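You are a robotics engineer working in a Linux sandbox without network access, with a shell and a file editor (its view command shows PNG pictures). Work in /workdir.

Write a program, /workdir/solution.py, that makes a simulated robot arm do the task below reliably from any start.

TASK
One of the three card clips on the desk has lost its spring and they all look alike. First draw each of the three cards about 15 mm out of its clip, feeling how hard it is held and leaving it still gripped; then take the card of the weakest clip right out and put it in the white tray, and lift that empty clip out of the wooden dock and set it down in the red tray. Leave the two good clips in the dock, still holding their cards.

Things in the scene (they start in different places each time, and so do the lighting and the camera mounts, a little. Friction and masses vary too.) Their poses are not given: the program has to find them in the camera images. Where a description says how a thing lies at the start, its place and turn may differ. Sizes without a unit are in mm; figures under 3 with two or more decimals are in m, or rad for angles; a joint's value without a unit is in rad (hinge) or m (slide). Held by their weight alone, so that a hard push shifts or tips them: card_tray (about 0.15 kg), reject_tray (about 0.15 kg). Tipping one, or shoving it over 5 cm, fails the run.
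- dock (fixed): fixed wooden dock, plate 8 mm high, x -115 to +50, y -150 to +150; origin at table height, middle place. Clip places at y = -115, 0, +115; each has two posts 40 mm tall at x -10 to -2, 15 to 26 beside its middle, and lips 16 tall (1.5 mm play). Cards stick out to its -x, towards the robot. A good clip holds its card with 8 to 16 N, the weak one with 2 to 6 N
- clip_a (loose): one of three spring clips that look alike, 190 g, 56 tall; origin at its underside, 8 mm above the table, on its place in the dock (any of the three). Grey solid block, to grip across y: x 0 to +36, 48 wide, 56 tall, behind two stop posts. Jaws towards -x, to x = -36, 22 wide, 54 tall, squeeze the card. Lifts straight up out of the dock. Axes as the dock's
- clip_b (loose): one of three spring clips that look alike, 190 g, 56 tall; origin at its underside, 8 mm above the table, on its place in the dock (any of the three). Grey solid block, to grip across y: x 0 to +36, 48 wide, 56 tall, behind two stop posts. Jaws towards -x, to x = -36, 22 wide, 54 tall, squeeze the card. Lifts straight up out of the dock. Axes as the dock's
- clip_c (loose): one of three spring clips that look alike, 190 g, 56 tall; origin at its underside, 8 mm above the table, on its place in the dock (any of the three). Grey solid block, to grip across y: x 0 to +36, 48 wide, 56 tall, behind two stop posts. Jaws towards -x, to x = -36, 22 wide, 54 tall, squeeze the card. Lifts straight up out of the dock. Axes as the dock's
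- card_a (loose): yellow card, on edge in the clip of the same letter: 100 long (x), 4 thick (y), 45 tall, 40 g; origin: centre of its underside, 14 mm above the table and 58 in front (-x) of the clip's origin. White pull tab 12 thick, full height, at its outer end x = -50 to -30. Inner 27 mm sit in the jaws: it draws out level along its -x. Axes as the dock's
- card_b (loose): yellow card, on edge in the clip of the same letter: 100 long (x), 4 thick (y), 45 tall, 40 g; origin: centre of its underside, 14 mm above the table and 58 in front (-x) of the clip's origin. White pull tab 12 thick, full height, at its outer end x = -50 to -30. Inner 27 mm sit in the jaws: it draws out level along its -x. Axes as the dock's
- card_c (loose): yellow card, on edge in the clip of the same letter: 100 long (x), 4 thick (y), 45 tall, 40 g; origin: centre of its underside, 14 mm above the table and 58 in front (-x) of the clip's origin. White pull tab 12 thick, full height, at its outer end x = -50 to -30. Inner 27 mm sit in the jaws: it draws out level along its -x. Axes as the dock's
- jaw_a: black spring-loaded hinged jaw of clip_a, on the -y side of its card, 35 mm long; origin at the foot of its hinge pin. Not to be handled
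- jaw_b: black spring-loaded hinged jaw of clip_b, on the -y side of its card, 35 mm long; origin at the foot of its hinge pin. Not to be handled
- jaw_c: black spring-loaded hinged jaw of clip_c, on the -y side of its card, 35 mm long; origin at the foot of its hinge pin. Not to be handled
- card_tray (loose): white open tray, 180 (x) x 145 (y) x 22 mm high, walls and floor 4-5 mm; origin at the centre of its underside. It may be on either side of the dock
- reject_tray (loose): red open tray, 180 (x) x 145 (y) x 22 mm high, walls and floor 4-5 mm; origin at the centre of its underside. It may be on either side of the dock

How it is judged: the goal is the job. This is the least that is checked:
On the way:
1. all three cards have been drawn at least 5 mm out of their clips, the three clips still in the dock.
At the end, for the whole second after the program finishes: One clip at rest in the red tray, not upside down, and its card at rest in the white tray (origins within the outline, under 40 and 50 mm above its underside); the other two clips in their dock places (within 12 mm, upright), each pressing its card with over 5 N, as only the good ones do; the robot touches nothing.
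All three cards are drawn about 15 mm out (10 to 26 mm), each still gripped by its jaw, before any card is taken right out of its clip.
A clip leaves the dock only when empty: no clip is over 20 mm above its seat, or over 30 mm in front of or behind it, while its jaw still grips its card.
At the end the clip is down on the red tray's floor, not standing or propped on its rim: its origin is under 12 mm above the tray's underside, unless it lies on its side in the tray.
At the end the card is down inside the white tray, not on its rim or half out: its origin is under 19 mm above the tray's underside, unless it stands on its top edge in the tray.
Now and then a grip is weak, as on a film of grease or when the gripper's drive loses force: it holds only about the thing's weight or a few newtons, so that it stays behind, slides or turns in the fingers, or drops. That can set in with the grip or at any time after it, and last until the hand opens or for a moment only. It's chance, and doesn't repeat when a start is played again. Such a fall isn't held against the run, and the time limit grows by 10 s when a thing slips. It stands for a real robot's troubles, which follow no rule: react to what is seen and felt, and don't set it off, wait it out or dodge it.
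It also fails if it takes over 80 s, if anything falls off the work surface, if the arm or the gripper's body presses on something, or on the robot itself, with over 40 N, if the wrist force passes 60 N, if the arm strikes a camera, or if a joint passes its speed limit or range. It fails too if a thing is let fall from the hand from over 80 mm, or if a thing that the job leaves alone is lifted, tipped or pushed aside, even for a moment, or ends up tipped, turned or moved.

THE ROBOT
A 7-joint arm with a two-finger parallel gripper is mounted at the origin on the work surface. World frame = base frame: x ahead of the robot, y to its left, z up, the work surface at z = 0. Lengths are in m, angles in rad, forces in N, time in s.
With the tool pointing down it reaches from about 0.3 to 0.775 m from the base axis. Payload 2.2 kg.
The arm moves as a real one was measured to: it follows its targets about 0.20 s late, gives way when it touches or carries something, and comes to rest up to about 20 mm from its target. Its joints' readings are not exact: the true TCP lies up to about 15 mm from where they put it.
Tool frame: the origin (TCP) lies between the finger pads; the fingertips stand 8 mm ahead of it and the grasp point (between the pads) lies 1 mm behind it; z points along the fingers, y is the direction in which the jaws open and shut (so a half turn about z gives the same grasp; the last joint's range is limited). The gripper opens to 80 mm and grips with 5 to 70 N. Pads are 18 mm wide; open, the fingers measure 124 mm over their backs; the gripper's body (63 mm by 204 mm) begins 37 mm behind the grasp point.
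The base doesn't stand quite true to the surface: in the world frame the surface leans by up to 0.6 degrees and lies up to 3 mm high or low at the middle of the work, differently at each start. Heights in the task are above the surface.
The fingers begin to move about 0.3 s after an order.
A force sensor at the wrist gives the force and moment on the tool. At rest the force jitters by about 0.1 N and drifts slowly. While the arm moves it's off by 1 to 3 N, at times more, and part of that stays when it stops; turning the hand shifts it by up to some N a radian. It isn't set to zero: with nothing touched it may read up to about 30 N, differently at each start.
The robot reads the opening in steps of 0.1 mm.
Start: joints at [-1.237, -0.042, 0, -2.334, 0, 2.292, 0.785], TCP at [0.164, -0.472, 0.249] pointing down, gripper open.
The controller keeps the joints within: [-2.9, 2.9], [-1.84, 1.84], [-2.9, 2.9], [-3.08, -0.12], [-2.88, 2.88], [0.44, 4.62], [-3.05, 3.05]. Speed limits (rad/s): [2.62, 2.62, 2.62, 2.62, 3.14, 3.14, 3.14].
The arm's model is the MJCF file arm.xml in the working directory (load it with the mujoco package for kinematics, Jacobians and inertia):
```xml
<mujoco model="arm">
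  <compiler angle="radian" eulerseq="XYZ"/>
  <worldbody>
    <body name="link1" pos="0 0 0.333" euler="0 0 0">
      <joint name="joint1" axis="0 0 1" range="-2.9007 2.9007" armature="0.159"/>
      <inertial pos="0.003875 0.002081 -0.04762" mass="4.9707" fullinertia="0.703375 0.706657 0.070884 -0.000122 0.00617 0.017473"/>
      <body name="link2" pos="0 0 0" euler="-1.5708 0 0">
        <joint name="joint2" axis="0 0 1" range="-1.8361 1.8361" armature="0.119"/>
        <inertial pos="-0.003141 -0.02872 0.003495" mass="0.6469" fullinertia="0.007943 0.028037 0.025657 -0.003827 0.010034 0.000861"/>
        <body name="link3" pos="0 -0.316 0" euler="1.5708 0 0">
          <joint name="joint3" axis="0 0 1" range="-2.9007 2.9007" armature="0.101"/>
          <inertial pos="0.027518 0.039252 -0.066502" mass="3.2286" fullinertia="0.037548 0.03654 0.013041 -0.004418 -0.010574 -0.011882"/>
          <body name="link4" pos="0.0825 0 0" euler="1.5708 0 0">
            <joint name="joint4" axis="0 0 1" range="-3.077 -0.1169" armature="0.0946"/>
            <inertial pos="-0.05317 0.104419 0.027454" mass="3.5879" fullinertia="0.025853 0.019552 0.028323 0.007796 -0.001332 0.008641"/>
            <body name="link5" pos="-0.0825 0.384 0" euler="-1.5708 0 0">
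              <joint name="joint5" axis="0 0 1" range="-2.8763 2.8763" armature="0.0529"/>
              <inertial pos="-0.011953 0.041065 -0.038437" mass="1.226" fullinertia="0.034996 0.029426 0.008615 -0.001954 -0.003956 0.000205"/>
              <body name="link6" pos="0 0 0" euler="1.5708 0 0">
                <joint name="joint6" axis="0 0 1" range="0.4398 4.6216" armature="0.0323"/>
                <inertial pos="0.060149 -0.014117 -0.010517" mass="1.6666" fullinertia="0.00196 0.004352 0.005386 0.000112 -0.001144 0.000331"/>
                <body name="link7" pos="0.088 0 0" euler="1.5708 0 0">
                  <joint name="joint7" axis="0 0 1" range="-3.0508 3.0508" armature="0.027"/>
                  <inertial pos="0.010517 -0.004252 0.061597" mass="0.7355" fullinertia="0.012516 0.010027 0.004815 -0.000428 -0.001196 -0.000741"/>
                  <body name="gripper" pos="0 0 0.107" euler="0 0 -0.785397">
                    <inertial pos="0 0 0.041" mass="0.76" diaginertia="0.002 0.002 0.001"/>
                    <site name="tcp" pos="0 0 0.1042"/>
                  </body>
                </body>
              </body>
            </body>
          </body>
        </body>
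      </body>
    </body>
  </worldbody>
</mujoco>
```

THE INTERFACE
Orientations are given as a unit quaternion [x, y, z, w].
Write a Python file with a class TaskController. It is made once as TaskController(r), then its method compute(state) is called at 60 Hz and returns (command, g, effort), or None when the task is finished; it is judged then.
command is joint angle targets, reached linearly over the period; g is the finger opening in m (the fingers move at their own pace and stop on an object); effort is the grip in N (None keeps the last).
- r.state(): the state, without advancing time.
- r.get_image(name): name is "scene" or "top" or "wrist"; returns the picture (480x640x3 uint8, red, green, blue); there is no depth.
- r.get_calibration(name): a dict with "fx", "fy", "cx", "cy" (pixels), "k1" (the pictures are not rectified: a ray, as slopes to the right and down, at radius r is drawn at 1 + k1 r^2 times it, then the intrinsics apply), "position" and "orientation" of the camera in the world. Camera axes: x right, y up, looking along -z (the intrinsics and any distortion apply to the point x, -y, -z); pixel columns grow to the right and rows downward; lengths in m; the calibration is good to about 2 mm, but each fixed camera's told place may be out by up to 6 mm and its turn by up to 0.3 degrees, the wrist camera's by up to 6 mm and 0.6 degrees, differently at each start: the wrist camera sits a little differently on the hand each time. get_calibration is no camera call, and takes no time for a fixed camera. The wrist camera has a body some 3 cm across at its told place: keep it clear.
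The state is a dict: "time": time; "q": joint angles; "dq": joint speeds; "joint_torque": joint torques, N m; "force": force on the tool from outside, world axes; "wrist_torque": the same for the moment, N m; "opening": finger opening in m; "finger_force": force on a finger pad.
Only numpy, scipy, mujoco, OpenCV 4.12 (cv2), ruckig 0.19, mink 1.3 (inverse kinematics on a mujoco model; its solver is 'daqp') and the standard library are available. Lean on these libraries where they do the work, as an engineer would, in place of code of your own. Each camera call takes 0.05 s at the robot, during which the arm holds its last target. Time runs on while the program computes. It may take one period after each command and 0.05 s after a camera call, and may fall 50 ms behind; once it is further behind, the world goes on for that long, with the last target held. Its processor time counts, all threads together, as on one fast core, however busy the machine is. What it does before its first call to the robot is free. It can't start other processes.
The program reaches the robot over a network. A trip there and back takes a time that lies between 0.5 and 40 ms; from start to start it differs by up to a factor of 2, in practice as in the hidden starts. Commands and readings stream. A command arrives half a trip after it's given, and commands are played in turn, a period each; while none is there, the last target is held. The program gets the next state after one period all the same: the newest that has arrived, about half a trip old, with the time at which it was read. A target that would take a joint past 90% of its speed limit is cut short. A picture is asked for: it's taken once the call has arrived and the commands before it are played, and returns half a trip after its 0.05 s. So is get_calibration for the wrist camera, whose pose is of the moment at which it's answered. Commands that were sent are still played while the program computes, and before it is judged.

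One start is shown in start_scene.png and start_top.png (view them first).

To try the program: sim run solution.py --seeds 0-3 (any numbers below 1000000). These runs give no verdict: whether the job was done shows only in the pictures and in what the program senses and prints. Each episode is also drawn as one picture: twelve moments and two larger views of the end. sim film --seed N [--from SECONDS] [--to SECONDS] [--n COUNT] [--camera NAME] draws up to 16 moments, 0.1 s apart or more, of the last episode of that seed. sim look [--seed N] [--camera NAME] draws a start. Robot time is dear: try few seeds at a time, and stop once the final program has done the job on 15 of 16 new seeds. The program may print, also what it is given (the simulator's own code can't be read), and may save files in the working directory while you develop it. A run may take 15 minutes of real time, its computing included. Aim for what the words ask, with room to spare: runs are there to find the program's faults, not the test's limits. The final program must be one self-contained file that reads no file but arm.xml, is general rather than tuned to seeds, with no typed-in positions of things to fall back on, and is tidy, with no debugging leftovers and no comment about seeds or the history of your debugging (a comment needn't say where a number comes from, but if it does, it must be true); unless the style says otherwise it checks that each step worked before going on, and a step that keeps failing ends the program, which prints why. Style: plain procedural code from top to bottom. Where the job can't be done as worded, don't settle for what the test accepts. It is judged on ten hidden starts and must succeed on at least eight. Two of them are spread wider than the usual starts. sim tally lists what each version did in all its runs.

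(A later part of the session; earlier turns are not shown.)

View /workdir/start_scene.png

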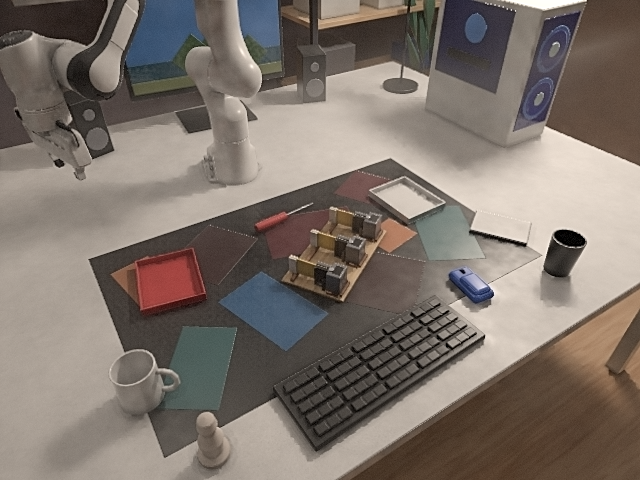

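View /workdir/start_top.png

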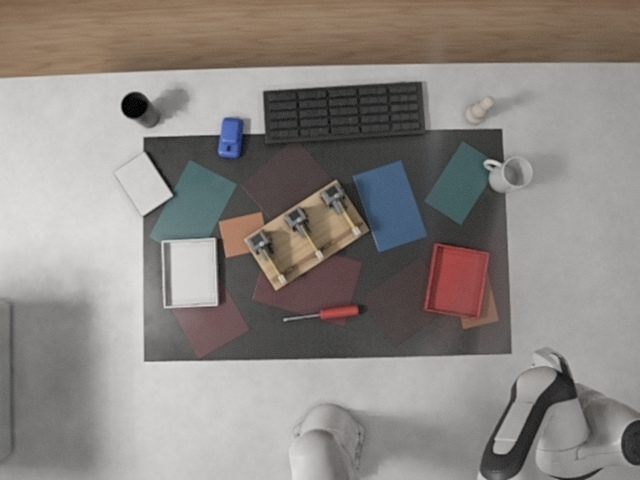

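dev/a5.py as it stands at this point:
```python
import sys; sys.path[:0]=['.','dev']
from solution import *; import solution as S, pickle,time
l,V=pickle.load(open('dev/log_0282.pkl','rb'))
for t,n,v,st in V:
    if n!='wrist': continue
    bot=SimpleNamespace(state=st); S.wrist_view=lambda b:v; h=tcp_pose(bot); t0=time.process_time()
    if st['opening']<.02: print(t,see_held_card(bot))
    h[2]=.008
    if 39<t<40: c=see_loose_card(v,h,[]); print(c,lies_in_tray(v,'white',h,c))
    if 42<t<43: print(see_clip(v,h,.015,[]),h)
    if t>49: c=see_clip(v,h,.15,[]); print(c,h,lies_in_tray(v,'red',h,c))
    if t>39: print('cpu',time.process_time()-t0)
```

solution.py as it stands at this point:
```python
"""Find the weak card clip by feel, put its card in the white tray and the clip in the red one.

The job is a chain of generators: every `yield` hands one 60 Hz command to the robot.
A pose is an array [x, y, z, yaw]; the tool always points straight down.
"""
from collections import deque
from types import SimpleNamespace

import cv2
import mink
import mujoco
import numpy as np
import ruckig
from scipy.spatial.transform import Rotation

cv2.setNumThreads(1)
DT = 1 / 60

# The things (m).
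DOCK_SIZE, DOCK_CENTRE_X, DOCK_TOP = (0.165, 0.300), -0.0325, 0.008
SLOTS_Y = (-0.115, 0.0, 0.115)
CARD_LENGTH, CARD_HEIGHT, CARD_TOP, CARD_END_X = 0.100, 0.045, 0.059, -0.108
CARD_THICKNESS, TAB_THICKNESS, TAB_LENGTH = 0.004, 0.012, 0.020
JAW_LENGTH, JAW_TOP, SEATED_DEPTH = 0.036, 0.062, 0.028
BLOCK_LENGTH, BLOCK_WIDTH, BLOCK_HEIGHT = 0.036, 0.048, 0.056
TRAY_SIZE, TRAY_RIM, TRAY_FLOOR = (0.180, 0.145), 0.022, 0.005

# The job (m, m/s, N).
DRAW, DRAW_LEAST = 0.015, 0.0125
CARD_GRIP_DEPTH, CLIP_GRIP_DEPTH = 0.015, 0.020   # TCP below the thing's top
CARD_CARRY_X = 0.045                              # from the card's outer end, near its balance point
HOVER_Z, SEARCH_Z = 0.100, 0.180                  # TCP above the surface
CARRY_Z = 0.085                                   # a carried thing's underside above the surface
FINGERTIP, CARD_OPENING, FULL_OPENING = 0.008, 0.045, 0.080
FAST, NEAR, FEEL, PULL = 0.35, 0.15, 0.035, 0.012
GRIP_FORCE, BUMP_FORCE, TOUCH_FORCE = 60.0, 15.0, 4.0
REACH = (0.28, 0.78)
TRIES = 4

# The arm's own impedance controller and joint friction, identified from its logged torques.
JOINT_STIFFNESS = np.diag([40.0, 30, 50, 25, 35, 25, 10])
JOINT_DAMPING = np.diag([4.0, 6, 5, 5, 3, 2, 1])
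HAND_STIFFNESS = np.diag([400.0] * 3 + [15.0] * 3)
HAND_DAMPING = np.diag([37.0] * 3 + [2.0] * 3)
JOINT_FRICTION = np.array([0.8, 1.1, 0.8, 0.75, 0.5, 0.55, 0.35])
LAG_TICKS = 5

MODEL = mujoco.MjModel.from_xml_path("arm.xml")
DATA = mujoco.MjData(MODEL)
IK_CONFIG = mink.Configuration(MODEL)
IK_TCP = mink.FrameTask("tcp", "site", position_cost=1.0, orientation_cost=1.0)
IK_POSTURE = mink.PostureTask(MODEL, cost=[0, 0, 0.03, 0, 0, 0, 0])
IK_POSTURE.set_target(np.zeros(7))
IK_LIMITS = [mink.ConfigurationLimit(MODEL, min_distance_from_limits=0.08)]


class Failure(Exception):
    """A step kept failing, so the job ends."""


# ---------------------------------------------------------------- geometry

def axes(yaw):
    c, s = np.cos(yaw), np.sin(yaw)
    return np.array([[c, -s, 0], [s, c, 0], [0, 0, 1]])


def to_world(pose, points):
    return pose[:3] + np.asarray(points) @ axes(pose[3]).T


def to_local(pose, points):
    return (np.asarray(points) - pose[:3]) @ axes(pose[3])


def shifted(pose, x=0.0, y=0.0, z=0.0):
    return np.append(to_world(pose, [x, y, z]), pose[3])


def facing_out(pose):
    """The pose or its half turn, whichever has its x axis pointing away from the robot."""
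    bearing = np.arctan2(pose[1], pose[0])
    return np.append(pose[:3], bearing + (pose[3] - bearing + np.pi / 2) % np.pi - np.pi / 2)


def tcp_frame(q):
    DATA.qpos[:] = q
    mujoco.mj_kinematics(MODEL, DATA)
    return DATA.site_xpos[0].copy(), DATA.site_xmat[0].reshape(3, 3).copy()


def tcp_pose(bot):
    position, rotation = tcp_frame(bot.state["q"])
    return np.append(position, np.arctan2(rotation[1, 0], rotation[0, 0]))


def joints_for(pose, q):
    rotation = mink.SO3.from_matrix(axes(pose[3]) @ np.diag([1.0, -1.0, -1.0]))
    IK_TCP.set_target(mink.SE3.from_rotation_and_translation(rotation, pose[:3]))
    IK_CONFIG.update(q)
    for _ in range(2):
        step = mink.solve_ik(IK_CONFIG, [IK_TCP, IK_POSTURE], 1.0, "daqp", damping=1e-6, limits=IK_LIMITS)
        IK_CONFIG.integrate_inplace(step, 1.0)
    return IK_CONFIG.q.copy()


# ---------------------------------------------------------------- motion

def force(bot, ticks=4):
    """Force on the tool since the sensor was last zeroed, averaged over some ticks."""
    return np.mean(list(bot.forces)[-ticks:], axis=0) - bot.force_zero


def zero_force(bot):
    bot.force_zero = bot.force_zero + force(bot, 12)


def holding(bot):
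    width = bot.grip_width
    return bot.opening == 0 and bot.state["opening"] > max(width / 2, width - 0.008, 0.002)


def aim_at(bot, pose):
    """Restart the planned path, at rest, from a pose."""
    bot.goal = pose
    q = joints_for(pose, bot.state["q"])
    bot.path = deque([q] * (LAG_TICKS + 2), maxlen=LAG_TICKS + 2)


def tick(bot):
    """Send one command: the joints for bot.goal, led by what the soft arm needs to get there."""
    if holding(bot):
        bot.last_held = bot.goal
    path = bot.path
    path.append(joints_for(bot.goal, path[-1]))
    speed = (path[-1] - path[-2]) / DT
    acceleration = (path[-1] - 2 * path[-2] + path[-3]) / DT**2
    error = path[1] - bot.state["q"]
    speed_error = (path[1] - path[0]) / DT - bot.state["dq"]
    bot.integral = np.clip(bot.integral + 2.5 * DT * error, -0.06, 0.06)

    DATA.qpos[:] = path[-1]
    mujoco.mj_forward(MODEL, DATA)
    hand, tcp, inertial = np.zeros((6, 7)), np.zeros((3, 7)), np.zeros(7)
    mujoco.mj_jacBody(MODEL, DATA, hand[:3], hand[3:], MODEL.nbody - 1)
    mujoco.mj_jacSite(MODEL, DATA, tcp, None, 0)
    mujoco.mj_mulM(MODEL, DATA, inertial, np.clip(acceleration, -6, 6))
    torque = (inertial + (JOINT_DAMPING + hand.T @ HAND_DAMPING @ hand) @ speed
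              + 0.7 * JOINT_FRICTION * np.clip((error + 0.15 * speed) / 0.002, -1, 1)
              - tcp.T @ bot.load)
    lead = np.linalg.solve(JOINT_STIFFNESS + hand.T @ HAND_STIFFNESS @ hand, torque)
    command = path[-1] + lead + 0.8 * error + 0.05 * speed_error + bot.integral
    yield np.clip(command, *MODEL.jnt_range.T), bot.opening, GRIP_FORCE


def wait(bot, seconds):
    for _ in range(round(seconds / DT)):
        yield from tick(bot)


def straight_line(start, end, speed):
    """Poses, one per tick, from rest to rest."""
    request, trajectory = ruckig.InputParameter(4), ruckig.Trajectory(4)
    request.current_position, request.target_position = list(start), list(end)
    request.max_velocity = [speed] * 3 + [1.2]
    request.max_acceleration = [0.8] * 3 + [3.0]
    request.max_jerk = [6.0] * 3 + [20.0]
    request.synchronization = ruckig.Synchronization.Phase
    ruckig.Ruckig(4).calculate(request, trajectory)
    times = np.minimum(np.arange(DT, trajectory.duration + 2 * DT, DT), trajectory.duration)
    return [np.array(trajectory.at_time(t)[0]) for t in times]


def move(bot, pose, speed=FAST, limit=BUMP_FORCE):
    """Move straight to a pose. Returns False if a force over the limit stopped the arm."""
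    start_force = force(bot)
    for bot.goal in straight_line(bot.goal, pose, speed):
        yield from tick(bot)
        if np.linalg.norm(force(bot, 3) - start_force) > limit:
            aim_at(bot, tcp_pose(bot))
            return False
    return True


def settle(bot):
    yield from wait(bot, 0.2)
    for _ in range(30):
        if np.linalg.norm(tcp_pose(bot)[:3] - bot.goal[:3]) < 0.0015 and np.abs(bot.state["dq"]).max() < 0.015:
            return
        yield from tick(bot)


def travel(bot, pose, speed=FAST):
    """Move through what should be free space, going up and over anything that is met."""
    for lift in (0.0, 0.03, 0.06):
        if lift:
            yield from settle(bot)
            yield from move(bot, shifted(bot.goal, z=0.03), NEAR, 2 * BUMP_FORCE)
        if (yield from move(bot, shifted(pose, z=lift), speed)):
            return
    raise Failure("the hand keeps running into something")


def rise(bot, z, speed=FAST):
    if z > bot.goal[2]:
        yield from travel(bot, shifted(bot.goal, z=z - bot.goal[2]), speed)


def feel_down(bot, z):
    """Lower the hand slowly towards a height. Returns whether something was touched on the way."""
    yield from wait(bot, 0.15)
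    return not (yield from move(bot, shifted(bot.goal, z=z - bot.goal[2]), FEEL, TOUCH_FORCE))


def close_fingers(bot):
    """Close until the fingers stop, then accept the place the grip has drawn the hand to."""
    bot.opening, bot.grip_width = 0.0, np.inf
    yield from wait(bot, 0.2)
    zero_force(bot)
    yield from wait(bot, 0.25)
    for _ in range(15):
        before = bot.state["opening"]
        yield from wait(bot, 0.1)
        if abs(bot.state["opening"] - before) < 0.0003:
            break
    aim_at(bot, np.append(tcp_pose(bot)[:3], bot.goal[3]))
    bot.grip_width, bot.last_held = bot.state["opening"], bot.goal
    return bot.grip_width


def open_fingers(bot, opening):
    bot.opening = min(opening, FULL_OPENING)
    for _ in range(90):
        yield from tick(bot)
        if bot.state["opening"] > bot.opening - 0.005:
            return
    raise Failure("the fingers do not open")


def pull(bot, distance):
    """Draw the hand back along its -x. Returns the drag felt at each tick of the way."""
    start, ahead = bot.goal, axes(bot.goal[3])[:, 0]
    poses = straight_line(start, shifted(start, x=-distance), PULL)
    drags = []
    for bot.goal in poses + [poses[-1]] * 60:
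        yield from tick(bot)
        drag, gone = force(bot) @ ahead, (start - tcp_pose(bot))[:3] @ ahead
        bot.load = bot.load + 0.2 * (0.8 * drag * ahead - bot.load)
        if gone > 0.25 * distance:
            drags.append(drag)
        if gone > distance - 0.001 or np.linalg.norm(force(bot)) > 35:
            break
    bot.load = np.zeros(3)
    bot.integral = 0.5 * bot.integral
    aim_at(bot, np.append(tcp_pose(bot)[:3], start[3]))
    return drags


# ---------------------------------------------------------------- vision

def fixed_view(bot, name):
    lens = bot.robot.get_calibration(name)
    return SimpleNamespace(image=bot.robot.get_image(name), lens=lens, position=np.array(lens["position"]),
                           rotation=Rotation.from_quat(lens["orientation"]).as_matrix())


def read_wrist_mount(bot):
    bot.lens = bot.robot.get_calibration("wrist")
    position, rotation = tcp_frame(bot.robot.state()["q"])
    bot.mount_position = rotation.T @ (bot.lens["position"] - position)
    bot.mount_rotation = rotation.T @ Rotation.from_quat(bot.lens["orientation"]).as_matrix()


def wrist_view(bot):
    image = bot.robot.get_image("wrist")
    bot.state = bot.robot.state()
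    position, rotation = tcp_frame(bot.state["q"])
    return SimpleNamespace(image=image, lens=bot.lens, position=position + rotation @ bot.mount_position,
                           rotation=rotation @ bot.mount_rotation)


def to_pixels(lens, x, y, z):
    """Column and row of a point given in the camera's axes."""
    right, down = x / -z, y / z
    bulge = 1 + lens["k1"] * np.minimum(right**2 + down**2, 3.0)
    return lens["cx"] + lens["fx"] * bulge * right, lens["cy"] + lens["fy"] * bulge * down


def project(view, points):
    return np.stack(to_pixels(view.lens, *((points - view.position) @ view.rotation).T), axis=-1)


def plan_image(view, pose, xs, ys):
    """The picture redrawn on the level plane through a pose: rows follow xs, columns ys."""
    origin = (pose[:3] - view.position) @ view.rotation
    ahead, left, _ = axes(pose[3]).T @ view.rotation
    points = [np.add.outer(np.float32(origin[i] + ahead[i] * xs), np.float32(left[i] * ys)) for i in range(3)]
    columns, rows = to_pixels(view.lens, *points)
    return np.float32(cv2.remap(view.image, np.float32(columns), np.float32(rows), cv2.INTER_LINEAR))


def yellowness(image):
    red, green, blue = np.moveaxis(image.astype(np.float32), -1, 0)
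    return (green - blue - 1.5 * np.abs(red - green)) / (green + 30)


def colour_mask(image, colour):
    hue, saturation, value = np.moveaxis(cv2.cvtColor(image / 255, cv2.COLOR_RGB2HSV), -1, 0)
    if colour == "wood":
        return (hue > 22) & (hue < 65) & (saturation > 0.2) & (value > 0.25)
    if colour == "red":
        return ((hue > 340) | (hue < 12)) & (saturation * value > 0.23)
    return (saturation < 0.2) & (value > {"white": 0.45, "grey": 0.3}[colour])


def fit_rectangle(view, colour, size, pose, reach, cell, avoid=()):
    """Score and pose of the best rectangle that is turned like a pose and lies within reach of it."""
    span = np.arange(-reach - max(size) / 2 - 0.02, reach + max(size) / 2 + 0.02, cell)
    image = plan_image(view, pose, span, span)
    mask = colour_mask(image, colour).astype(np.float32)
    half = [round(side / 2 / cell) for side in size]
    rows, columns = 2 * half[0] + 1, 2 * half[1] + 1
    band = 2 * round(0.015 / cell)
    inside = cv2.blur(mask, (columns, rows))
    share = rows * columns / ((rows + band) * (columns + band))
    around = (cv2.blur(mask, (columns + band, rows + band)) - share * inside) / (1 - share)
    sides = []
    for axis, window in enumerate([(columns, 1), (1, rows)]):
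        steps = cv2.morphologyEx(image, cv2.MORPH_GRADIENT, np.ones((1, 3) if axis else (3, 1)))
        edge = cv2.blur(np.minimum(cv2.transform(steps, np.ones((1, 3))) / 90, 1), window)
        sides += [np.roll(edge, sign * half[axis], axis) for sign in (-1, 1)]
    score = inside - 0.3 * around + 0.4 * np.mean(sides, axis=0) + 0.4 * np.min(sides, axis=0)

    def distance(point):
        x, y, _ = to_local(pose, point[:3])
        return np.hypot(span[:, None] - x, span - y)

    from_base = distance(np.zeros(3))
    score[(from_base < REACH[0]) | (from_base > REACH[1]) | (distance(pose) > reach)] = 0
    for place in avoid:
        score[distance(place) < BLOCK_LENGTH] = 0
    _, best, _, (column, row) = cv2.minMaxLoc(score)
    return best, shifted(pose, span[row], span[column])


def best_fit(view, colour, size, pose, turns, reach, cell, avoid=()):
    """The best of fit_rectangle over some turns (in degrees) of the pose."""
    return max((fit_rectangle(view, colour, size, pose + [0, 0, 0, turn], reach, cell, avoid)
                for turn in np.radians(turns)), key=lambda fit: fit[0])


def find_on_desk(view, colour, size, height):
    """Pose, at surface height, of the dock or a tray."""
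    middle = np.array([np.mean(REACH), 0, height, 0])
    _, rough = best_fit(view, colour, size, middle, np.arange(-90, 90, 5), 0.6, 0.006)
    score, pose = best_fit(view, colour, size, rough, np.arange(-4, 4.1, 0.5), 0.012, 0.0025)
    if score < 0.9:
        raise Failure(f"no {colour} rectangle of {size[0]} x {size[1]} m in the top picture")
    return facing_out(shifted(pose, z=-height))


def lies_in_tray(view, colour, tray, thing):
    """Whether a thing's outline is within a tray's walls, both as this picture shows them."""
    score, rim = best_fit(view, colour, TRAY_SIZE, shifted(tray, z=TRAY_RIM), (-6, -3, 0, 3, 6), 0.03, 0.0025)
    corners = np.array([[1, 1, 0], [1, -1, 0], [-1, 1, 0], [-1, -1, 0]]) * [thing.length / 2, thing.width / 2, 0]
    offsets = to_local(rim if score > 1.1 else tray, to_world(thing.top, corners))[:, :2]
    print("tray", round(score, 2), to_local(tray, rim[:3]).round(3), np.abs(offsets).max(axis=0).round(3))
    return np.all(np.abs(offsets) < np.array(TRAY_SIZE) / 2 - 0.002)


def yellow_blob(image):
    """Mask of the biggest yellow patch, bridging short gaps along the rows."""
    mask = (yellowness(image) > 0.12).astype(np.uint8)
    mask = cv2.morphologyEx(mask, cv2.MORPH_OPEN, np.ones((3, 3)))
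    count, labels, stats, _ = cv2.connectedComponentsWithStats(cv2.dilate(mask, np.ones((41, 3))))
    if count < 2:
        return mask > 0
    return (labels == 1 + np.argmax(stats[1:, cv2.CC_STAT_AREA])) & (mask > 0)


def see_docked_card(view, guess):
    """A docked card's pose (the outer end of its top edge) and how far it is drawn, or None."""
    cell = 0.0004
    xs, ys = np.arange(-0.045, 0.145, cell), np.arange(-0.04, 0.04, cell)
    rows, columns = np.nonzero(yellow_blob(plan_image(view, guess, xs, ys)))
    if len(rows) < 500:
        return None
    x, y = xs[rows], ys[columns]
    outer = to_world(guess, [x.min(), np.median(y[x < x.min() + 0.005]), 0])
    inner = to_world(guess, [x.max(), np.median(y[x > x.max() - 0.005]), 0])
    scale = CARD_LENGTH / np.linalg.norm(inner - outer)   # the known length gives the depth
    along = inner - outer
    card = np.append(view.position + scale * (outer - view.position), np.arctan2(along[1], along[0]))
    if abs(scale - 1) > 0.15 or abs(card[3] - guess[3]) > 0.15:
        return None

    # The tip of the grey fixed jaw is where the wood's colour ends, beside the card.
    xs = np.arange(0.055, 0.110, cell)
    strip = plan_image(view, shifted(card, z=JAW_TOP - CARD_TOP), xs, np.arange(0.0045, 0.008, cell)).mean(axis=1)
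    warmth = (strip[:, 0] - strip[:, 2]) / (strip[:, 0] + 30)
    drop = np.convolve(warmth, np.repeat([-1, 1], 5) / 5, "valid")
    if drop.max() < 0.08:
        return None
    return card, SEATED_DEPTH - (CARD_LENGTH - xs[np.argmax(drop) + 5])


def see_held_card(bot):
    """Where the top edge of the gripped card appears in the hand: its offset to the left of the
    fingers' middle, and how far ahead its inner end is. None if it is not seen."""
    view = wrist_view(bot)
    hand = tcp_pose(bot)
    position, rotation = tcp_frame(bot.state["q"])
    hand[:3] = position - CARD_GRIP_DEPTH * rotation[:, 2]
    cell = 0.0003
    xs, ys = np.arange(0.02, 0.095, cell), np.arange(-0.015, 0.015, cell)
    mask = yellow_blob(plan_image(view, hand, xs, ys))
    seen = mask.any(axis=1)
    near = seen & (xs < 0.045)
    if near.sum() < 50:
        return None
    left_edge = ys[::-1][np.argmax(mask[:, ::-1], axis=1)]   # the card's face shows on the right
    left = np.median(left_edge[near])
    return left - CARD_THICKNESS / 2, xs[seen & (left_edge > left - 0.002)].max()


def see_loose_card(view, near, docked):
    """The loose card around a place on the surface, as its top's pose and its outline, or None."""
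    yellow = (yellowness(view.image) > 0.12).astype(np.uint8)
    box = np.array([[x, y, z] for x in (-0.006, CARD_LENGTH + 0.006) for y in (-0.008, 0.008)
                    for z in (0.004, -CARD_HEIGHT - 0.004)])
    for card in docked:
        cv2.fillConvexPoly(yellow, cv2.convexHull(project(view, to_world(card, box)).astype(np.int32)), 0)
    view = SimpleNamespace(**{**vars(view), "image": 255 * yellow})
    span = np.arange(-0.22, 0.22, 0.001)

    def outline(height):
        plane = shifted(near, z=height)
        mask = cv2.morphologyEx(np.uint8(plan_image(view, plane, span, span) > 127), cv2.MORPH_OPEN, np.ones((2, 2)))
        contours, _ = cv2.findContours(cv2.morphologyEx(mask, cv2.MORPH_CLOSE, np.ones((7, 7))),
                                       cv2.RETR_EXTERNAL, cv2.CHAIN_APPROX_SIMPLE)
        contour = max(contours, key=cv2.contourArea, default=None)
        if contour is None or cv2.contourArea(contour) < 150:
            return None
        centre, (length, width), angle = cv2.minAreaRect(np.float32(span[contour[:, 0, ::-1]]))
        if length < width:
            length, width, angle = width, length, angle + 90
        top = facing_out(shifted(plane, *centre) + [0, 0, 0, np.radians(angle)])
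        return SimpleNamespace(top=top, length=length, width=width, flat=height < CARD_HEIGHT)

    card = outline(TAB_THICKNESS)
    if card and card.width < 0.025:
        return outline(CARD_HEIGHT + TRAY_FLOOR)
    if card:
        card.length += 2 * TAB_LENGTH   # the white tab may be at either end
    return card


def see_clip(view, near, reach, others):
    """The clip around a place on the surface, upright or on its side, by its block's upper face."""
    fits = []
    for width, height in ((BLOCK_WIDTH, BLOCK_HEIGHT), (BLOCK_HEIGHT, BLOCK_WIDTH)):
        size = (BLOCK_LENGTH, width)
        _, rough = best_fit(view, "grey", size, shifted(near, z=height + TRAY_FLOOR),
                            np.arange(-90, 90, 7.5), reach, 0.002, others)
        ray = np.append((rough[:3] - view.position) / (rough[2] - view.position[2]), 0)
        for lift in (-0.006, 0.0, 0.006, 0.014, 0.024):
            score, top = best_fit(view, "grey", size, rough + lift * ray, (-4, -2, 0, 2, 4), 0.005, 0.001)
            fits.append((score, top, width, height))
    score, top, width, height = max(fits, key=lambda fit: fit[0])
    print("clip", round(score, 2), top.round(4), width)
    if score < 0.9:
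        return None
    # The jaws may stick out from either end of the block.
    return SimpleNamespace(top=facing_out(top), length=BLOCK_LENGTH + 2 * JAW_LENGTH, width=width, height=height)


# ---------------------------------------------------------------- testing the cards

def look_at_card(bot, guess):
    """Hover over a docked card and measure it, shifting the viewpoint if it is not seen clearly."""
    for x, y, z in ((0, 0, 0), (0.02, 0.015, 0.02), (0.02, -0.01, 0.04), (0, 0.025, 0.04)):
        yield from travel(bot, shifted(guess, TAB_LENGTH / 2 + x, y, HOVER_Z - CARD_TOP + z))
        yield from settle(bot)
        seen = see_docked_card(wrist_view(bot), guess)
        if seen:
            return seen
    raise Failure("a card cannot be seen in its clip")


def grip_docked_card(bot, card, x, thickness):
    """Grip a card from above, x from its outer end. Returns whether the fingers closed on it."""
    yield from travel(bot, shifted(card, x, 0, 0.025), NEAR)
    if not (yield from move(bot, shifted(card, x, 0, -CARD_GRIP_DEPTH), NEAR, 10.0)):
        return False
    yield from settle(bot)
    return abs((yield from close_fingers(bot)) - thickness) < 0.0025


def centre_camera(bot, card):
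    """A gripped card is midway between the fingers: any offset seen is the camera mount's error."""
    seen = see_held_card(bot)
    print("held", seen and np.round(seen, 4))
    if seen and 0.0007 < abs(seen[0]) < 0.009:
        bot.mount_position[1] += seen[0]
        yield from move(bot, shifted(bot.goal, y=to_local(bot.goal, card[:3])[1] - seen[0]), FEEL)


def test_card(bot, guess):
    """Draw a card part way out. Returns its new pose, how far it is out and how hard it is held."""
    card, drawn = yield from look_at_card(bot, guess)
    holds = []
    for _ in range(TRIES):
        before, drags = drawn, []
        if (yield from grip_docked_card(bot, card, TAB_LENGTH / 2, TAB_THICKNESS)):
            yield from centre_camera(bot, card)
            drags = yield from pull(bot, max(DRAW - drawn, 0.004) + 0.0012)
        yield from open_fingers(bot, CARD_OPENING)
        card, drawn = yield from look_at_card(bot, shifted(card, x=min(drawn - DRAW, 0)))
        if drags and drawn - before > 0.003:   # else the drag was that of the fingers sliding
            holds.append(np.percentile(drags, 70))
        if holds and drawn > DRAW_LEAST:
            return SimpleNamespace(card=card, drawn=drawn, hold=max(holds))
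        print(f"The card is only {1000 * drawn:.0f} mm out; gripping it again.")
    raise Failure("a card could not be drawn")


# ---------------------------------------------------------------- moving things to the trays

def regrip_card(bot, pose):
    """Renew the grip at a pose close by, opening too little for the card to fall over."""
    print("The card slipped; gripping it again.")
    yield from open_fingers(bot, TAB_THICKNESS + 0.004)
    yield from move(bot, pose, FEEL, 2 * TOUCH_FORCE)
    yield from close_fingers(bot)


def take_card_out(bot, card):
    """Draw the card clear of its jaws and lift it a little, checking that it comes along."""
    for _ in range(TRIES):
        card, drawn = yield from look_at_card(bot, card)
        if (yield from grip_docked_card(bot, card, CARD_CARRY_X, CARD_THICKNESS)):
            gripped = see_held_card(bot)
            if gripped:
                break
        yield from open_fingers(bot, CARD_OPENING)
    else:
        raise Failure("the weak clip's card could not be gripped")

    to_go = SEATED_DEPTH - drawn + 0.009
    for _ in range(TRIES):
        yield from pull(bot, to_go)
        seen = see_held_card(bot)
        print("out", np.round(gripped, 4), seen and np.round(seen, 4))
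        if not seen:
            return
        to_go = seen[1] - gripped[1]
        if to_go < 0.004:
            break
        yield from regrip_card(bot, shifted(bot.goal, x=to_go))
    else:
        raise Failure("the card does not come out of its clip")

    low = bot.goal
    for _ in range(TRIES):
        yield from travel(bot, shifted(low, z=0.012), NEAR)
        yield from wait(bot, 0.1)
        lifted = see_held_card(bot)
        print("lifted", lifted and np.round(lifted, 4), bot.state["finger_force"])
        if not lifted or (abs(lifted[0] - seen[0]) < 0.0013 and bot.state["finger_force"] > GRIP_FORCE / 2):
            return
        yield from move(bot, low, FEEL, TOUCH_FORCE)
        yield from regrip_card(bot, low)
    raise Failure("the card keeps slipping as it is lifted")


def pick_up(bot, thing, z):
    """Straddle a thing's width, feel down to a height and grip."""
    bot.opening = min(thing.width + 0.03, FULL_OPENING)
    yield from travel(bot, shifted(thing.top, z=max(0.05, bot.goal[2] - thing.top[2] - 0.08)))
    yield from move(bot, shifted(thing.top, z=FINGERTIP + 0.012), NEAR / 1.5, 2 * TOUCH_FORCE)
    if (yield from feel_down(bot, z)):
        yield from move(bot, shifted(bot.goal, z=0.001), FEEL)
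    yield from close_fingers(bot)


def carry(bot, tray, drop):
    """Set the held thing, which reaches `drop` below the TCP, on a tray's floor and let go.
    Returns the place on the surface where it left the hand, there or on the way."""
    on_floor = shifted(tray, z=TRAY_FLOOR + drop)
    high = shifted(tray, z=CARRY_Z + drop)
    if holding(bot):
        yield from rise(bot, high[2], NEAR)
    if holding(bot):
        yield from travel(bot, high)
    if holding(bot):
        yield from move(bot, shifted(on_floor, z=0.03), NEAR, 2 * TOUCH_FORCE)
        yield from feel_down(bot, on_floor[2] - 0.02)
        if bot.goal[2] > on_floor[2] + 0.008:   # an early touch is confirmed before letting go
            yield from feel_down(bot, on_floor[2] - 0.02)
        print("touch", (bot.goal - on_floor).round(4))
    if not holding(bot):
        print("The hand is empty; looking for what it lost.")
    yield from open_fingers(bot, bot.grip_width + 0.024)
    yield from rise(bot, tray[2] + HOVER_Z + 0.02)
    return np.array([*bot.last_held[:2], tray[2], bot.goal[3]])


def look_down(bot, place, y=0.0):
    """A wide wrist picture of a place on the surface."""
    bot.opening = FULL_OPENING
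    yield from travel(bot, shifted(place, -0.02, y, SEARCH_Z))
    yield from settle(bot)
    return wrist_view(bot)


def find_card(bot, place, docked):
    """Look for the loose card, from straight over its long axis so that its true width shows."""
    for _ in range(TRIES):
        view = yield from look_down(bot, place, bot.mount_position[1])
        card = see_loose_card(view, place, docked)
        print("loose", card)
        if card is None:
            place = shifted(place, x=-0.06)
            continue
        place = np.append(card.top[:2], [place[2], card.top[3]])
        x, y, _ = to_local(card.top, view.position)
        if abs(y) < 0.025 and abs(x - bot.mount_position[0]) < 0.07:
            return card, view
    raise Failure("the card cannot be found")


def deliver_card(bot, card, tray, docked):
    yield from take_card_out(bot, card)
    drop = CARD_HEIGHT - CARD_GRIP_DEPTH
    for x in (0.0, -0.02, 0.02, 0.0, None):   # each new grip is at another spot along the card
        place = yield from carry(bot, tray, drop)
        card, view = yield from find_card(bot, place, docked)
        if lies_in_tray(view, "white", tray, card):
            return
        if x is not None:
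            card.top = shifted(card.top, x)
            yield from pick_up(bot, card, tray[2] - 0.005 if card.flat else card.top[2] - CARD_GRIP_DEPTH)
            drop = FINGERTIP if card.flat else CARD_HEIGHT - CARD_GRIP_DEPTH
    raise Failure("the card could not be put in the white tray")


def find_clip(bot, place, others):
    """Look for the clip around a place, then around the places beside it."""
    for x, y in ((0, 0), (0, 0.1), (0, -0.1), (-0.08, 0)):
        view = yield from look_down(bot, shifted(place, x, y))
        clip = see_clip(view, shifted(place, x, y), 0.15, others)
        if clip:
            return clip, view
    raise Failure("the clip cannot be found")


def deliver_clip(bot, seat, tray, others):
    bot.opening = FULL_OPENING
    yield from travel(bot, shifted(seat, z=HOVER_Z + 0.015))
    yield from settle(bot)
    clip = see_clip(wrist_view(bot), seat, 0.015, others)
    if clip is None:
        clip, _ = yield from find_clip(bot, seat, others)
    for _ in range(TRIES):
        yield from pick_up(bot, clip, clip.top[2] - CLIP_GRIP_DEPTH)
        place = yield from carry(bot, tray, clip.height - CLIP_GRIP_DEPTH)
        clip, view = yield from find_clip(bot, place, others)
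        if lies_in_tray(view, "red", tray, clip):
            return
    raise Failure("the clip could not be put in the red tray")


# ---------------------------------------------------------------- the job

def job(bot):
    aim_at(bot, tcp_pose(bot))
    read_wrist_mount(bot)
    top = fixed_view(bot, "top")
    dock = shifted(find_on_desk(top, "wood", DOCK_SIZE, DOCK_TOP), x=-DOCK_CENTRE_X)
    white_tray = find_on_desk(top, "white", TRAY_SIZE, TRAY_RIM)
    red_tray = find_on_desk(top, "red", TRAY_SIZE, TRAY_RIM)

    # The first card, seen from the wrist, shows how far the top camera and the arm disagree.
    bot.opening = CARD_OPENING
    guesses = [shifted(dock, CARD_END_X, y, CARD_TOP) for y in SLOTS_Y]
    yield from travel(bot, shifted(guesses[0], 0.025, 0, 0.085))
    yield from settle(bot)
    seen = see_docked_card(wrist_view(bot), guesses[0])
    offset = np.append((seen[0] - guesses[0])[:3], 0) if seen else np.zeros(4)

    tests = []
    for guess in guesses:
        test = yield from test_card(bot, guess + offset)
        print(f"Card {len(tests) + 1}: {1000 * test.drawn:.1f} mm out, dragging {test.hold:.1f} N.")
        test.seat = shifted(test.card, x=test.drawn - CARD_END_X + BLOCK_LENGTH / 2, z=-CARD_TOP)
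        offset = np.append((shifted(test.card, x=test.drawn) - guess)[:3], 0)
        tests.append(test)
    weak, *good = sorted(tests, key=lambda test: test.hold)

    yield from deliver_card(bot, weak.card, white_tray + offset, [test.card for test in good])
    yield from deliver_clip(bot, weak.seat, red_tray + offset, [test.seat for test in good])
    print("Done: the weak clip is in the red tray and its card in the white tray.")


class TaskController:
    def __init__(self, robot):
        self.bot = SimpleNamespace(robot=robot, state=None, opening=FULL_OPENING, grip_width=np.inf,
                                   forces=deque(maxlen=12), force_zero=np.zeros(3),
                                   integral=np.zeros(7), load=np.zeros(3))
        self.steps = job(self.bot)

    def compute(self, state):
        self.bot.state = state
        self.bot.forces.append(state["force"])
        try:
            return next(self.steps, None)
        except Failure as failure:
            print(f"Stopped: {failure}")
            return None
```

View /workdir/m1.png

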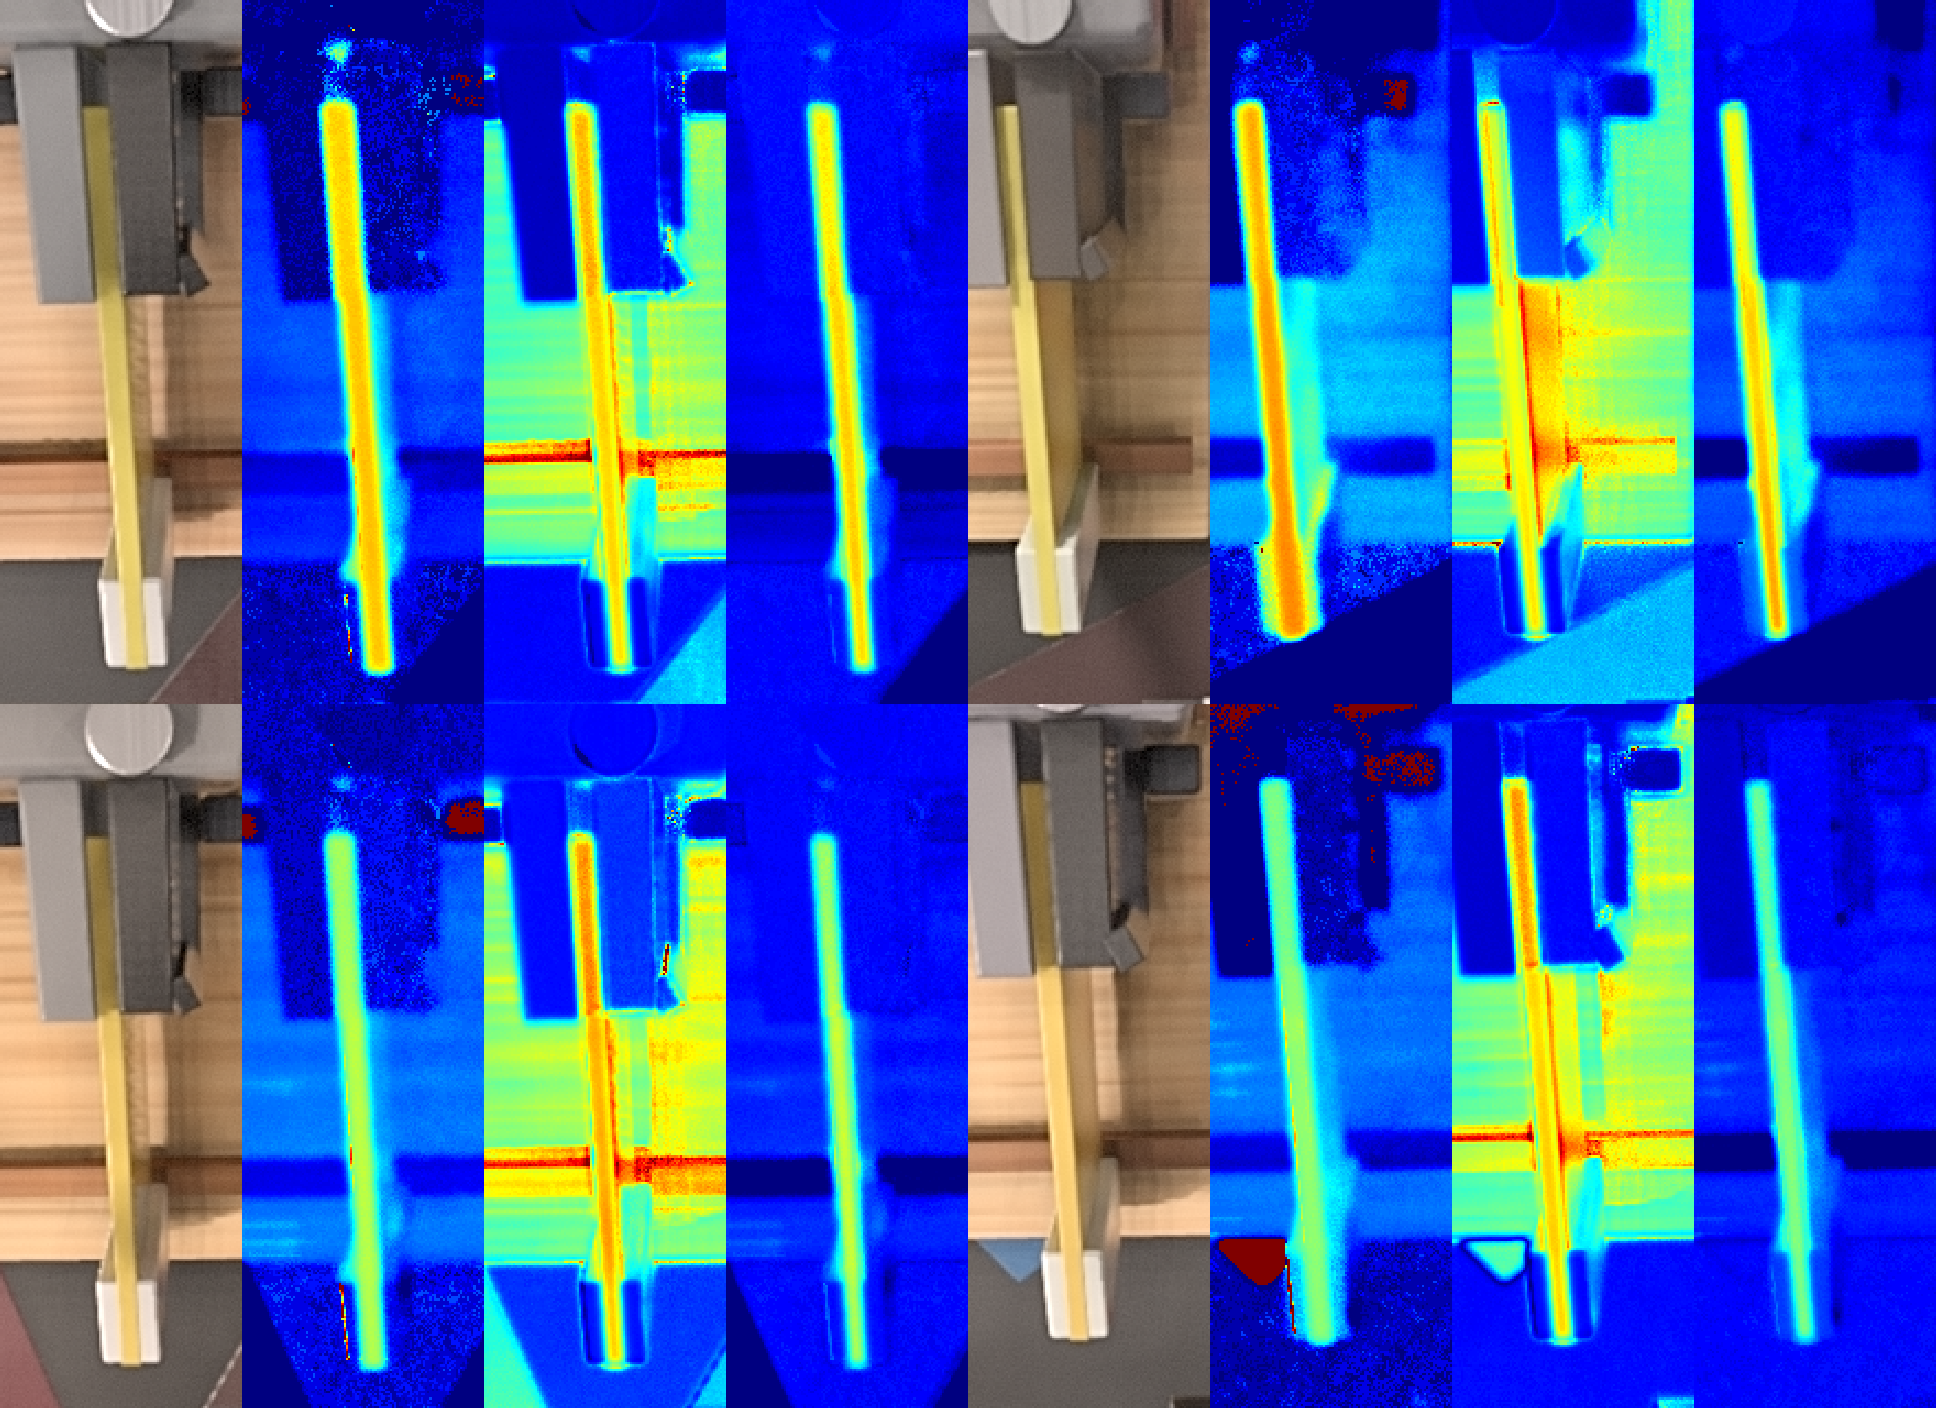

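```bash
cd /workdir; python - <<'E'
s=open('solution.py').read()
s=s.replace("(green - blue - 1.5 * np.abs(red - green))","(green - blue - np.abs(red - green))").replace("(hue < 12)","(hue < 15)")
a=s.index('def yellow_blob'); b=s.index('    # The tip of the grey')
s=s[:a]+'''def trace_card_edge(view, pose, x_range, y_reach):
    """Find a card's top edge near a pose's x axis, as the strip that is yellower than what is on its
    left (the card's face shows on the right). Gives its two ends and a yellowness that marks the card."""
    cell, band = 0.0004, 7
    xs, ys = np.arange(*x_range, cell), np.arange(-y_reach, y_reach, cell)
    yellow = cv2.blur(yellowness(plan_image(view, pose, xs, ys)), (band, 3))
    contrast = yellow[:, :-band - 1] - yellow[:, band + 1:]
    rows = np.arange(len(xs))

    def sheared(image, slope):
        shear = np.array([[1, slope, -slope * rows.mean()], [0, 1, 0]])
        return cv2.warpAffine(image, shear, image.shape[::-1], flags=cv2.INTER_LINEAR | cv2.WARP_INVERSE_MAP)

    slope = max(np.arange(-0.12, 0.121, 0.004), key=lambda slope: sheared(contrast, slope).sum(axis=0).max())
    column = np.argmax(sheared(contrast, slope).sum(axis=0))
    profile, levels = sheared(contrast, slope)[:, column], sheared(yellow, slope)[:, column]
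    strength = np.percentile(profile, 75)
    if strength < 0.04:
        return None
    running = np.append(0, np.cumsum(profile - 0.35 * strength))
    last = np.argmax(running - np.minimum.accumulate(running))
    first = np.argmin(running[:last])
    middle = ys[column] + (band + 1) / 2 * cell - CARD_THICKNESS / 2
    ends = [[xs[0] + (row - 0.5) * cell, middle + slope * (row - rows.mean()) * cell, 0] for row in (first, last)]
    level = np.median(levels[first:last])
    return SimpleNamespace(ends=to_world(pose, ends), threshold=max(level - 0.55 * strength, 0.4 * level))


def see_docked_card(view, guess):
    """A docked card's pose (the outer end of its top edge) and how far it is drawn, or None."""
    edge = trace_card_edge(view, guess, (-0.04, 0.14), 0.04)
    if edge is None:
        return None
    outer, inner = edge.ends
    along = inner - outer
    scale = CARD_LENGTH / np.linalg.norm(along)   # the known length gives the depth
    if abs(scale - 1) > 0.17:
        return None
    pose = np.append(view.position + scale * (outer - view.position), np.arctan2(along[1], along[0]))

'''+s[b:]
s=s.replace('''    xs = np.arange(0.055, 0.110, cell)
    strip = plan_image(view, shifted(card, z=JAW_TOP - CARD_TOP), xs, np.arange(0.0045, 0.008, cell)).mean(axis=1)''','''    xs, ys = np.arange(0.062, 0.110, 0.0004), np.arange(0.0045, 0.008, 0.0004)
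    strip = plan_image(view, shifted(pose, z=JAW_TOP - CARD_TOP), xs, ys).mean(axis=1)''')
s=s.replace('''    return card, SEATED_DEPTH - (CARD_LENGTH - xs[np.argmax(drop) + 5])''','''    depth = CARD_LENGTH - xs[np.argmax(drop) + 5]
    return SimpleNamespace(pose=pose, drawn=SEATED_DEPTH - depth, threshold=edge.threshold)''')
a=s.index('    cell = 0.0003\n'); b=s.index('def see_loose_card')
s=s[:a]+'''    edge = trace_card_edge(view, hand, (0.015, 0.095), 0.016)
    if edge is None:
        return None
    near, far = to_local(hand, edge.ends)
    return near[1], far[0]


'''+s[b:]
s=s.replace("(yellowness(view.image) > 0.12)","(yellowness(cv2.blur(view.image, (3, 3))) > np.mean([card.threshold for card in docked]))")
s=s.replace("to_world(card, box)","to_world(card.pose, box)")
s=s.replace("yellow = (yellowness(cv2.blur(view.image, (3, 3))) > np.mean([card.threshold for card in docked])).astype(np.uint8)","threshold = np.mean([card.threshold for card in docked])\n    yellow = np.uint8(yellowness(cv2.blur(view.image, (3, 3))) > threshold)")
s=s.replace("((0, 0, 0), (0.02, 0.015, 0.02), (0.02, -0.01, 0.04), (0, 0.025, 0.04))","((0, 0, 0), (0.015, 0.01, 0.02), (0.02, -0.01, 0.04), (-0.01, 0.01, 0.04))")

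a=s.index('def test_card'); b=s.index('# ---------------------------------------------------------------- moving')
s=s[:a]+'''def test_card(bot, guess):
    """Draw a card part way out. Returns the card as last seen, with the drag that was felt."""
    card = yield from look_at_card(bot, guess)
    felt = []
    for _ in range(TRIES):
        before, drags = card.drawn, []
        if (yield from grip_docked_card(bot, card.pose, TAB_LENGTH / 2, TAB_THICKNESS)):
            yield from centre_camera(bot, card.pose)
            drags = yield from pull(bot, max(DRAW - before, 0.004) + 0.0015)
        yield from open_fingers(bot, CARD_OPENING)
        card = yield from look_at_card(bot, shifted(card.pose, x=min(before - DRAW, 0)))
        if drags and card.drawn - before > 0.003:   # else the drag was that of the fingers sliding
            felt.append(np.percentile(drags, 70))
        if felt and card.drawn > DRAW_LEAST:
            card.drag = max(felt)
            return card
        print(f"The card is only {1000 * card.drawn:.0f} mm out; gripping it again.")
    raise Failure("a card could not be drawn")


'''+s[b:]
s=s.replace('''        card, drawn = yield from look_at_card(bot, card)
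        if (yield from grip_docked_card(bot, card, CARD_CARRY_X''','''        card = yield from look_at_card(bot, card.pose)
        if (yield from grip_docked_card(bot, card.pose, CARD_CARRY_X''').replace("SEATED_DEPTH - drawn + 0.009","SEATED_DEPTH - card.drawn + 0.010").replace("if to_go < 0.004","if to_go < 0.005")
s=s.replace("on_floor[2] - 0.02)","on_floor[2] - 0.025)")
a=s.index('def find_card'); b=s.index('def deliver_card')
s=s[:a]+'''def search(bot, place, name, see):
    """Look for a loose thing around a place, then around the places beside it."""
    for x, y in ((0, 0), (0, 0.12), (0, -0.12), (0.08, 0), (-0.06, 0)):
        view = yield from look_down(bot, shifted(place, x, y))
        thing = see(view, shifted(place, x, y))
        if thing:
            return thing, view
    raise Failure(f"the {name} cannot be found")


def find_card(bot, place, docked):
    """Find the loose card, ending straight over its long axis so that its true width shows."""
    for _ in range(3):
        card, view = yield from search(bot, place, "card", lambda view, near: see_loose_card(view, near, docked))
        print("loose", card)
        place = np.append(card.top[:2], [place[2], card.top[3]])
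        x, y, _ = to_local(card.top, view.position)
        if abs(y) < 0.035 and 0.04 < x < 0.1:
            break
    return card, view


'''+s[b:]
a=s.index('def find_clip'); b=s.index('def deliver_clip')
s=s[:a]+'''def find_clip(bot, place, others):
    return (yield from search(bot, place, "clip", lambda view, near: see_clip(view, near, 0.15, others)))


'''+s[b:]
s=s.replace("def look_down(bot, place, y=0.0):","def look_down(bot, place):").replace("shifted(place, -0.02, y, SEARCH_Z)","shifted(place, -0.02, bot.mount_position[1] / 2, SEARCH_Z)")
a=s.index('    offset = np.append((seen[0]'); b=s.index('    print("Done')
s=s[:a]+'''    offset = np.append((seen.pose - guesses[0])[:3], 0) if seen else np.zeros(4)

    cards = []
    for guess in guesses:
        card = yield from test_card(bot, guess + offset)
        print(f"Card {len(cards) + 1}: {1000 * card.drawn:.1f} mm out, dragging {card.drag:.1f} N.")
        card.seat = shifted(card.pose, x=card.drawn - CARD_END_X + BLOCK_LENGTH / 2, z=-CARD_TOP)
        card.offset = offset = np.append((shifted(card.pose, x=card.drawn) - guess)[:3], 0)
        cards.append(card)
    weak, *good = sorted(cards, key=lambda card: card.drag)

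    offset = cards[1].offset
    yield from deliver_card(bot, weak, white_tray + offset, good)
    yield from deliver_clip(bot, weak.seat, red_tray + offset, [card.seat for card in good])
'''+s[b:]
open('solution.py','w').write(s)
E
cp dev/log_s2.pkl /tmp/; cat > dev/a5.py <<'E'
import sys; sys.path[:0]=['.','dev']
from solution import *; import solution as S, pickle,time
for k in sys.argv[1:]:
  l,V=pickle.load(open(f'dev/log_{k}.pkl','rb')); print(k); z0=None
  for t,n,v,st in V:
    if n!='wrist': continue
    bot=SimpleNamespace(state=st); S.wrist_view=lambda b:v; h=tcp_pose(bot); t0=time.process_time()
    if st['opening']<.02: r=see_held_card(bot); print('%.1f held'%t,r and np.round(r,4))
    elif st['opening']<.05:
        c=see_docked_card(v,np.r_[to_world(h,[-.015,0,0])[:2],.06,h[3]]); print('%.1f'%t,c and (c.pose.round(4),round(c.drawn*1e3,1),round(float(c.threshold),3)), round(time.process_time()-t0,3)); last=c or last
    else: h[2]=0; print('%.1f'%t,see_loose_card(v,h,[last]))
E
python dev/a5.py s1 s2 s3
```

```text
s1
3.1 (array([ 0.4698, -0.2112,  0.0701,  0.0815]), np.float64(0.4), 0.149) 0.083
4.0 (array([ 0.4693, -0.2101,  0.0684,  0.0852]), np.float64(0.4), 0.136) 0.07
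6.2 held [0.0041 0.0912]
9.3 (array([ 0.4547, -0.2138,  0.0679,  0.074 ]), np.float64(13.6), 0.144) 0.066
10.5 None 0.074
12.7 held [0.0012 0.0904]
15.6 None 0.076
16.8 (array([0.4577, 0.0184, 0.0683, 0.0932]), np.float64(0.4), 0.144) 0.078
19.0 held [0.0011 0.09  ]
22.0 (array([0.4421, 0.0176, 0.0688, 0.0896]), np.float64(14.0), 0.144) 0.075
22.6 (array([0.442 , 0.0181, 0.0688, 0.0862]), np.float64(14.0), 0.131) 0.078
25.0 held [0.0009 0.062 ]
27.0 held [0.0008 0.056 ]
27.6 held [0.     0.0628]
34.3 namespace(top=array([0.39874205, 0.25552764, 0.05      , 0.10571319]), length=0.10400000214576721, width=0.0040000006556510925, flat=False)
36.4 namespace(top=array([ 0.4663609 , -0.12363777,  0.012     ,  0.07970947]), length=0.11934375107288361, width=0.03873591125011444, flat=True)
46.8 namespace(top=array([ 0.46464846, -0.19344411,  0.012     ,  0.01680031]), length=0.15699999868869782, width=0.0429999977350235, flat=True)
s2
2.5 (array([ 0.4334, -0.1514,  0.0665, -0.5245]), np.float64(-0.4), 0.09) 0.078
3.5 (array([ 0.4327, -0.1485,  0.0634, -0.521 ]), np.float64(-0.0), 0.091) 0.08
5.7 held [0.0022 0.0936]
8.6 (array([ 0.4207, -0.1467,  0.0638, -0.4926]), np.float64(10.0), 0.099) 0.078
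10.7 held [0.0002 0.092 ]
13.2 (array([ 0.4164, -0.1468,  0.0643, -0.4758]), np.float64(14.4), 0.101) 0.07
14.2 (array([ 0.4918, -0.0514,  0.0648, -0.5162]), np.float64(-0.0), 0.093) 0.071
15.0 (array([ 0.4942, -0.0535,  0.0686, -0.5248]), np.float64(-1.6), 0.086) 0.075
17.4 held [0.0013 0.092 ]
20.5 (array([ 0.4814, -0.0521,  0.0653, -0.4689]), np.float64(8.0), 0.093) 0.068
22.7 held [-0.0014  0.0908]
25.2 (array([ 0.4763, -0.0491,  0.0648, -0.4628]), np.float64(14.4), 0.103) 0.079
26.3 (array([ 0.552 ,  0.0479,  0.0657, -0.5139]), np.float64(-0.0), 0.096) 0.071
27.1 (array([ 0.5552,  0.045 ,  0.0697, -0.5219]), np.float64(-2.0), 0.085) 0.076
29.4 held [0.0016 0.0924]
32.5 (array([ 0.5372,  0.0512,  0.0666, -0.4895]), np.float64(13.6), 0.1) 0.079
33.1 (array([ 0.5374,  0.0514,  0.0666, -0.4927]), np.float64(13.6), 0.094) 0.076
35.5 held [-0.0001  0.0596]
37.1 held [-0.      0.0552]
37.7 held [-0.      0.0556]
44.7 namespace(top=array([0.40319329, 0.33144903, 0.05      , 0.06849018]), length=0.10099998116493225, width=0.005999998189508915, flat=False)
45.7 namespace(top=array([0.4013687 , 0.33369093, 0.05      , 0.07012986]), length=0.09700000286102295, width=0.006000000983476639, flat=False)
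46.6 None
47.6 None
s3
2.8 (array([ 0.4914, -0.1866,  0.0671, -0.3287]), np.float64(-0.0), 0.074) 0.075
3.7 (array([ 0.4912, -0.1849,  0.0653, -0.3217]), np.float64(-0.0), 0.078) 0.074
4.5 (array([ 0.4925, -0.1854,  0.0666, -0.3339]), np.float64(-0.4), 0.075) 0.079
5.3 (array([ 0.4915, -0.1872,  0.0676, -0.3262]), np.float64(-0.4), 0.073) 0.078
6.2 (array([ 0.4921, -0.1848,  0.0669, -0.3363]), np.float64(-0.0), 0.078) 0.076
```

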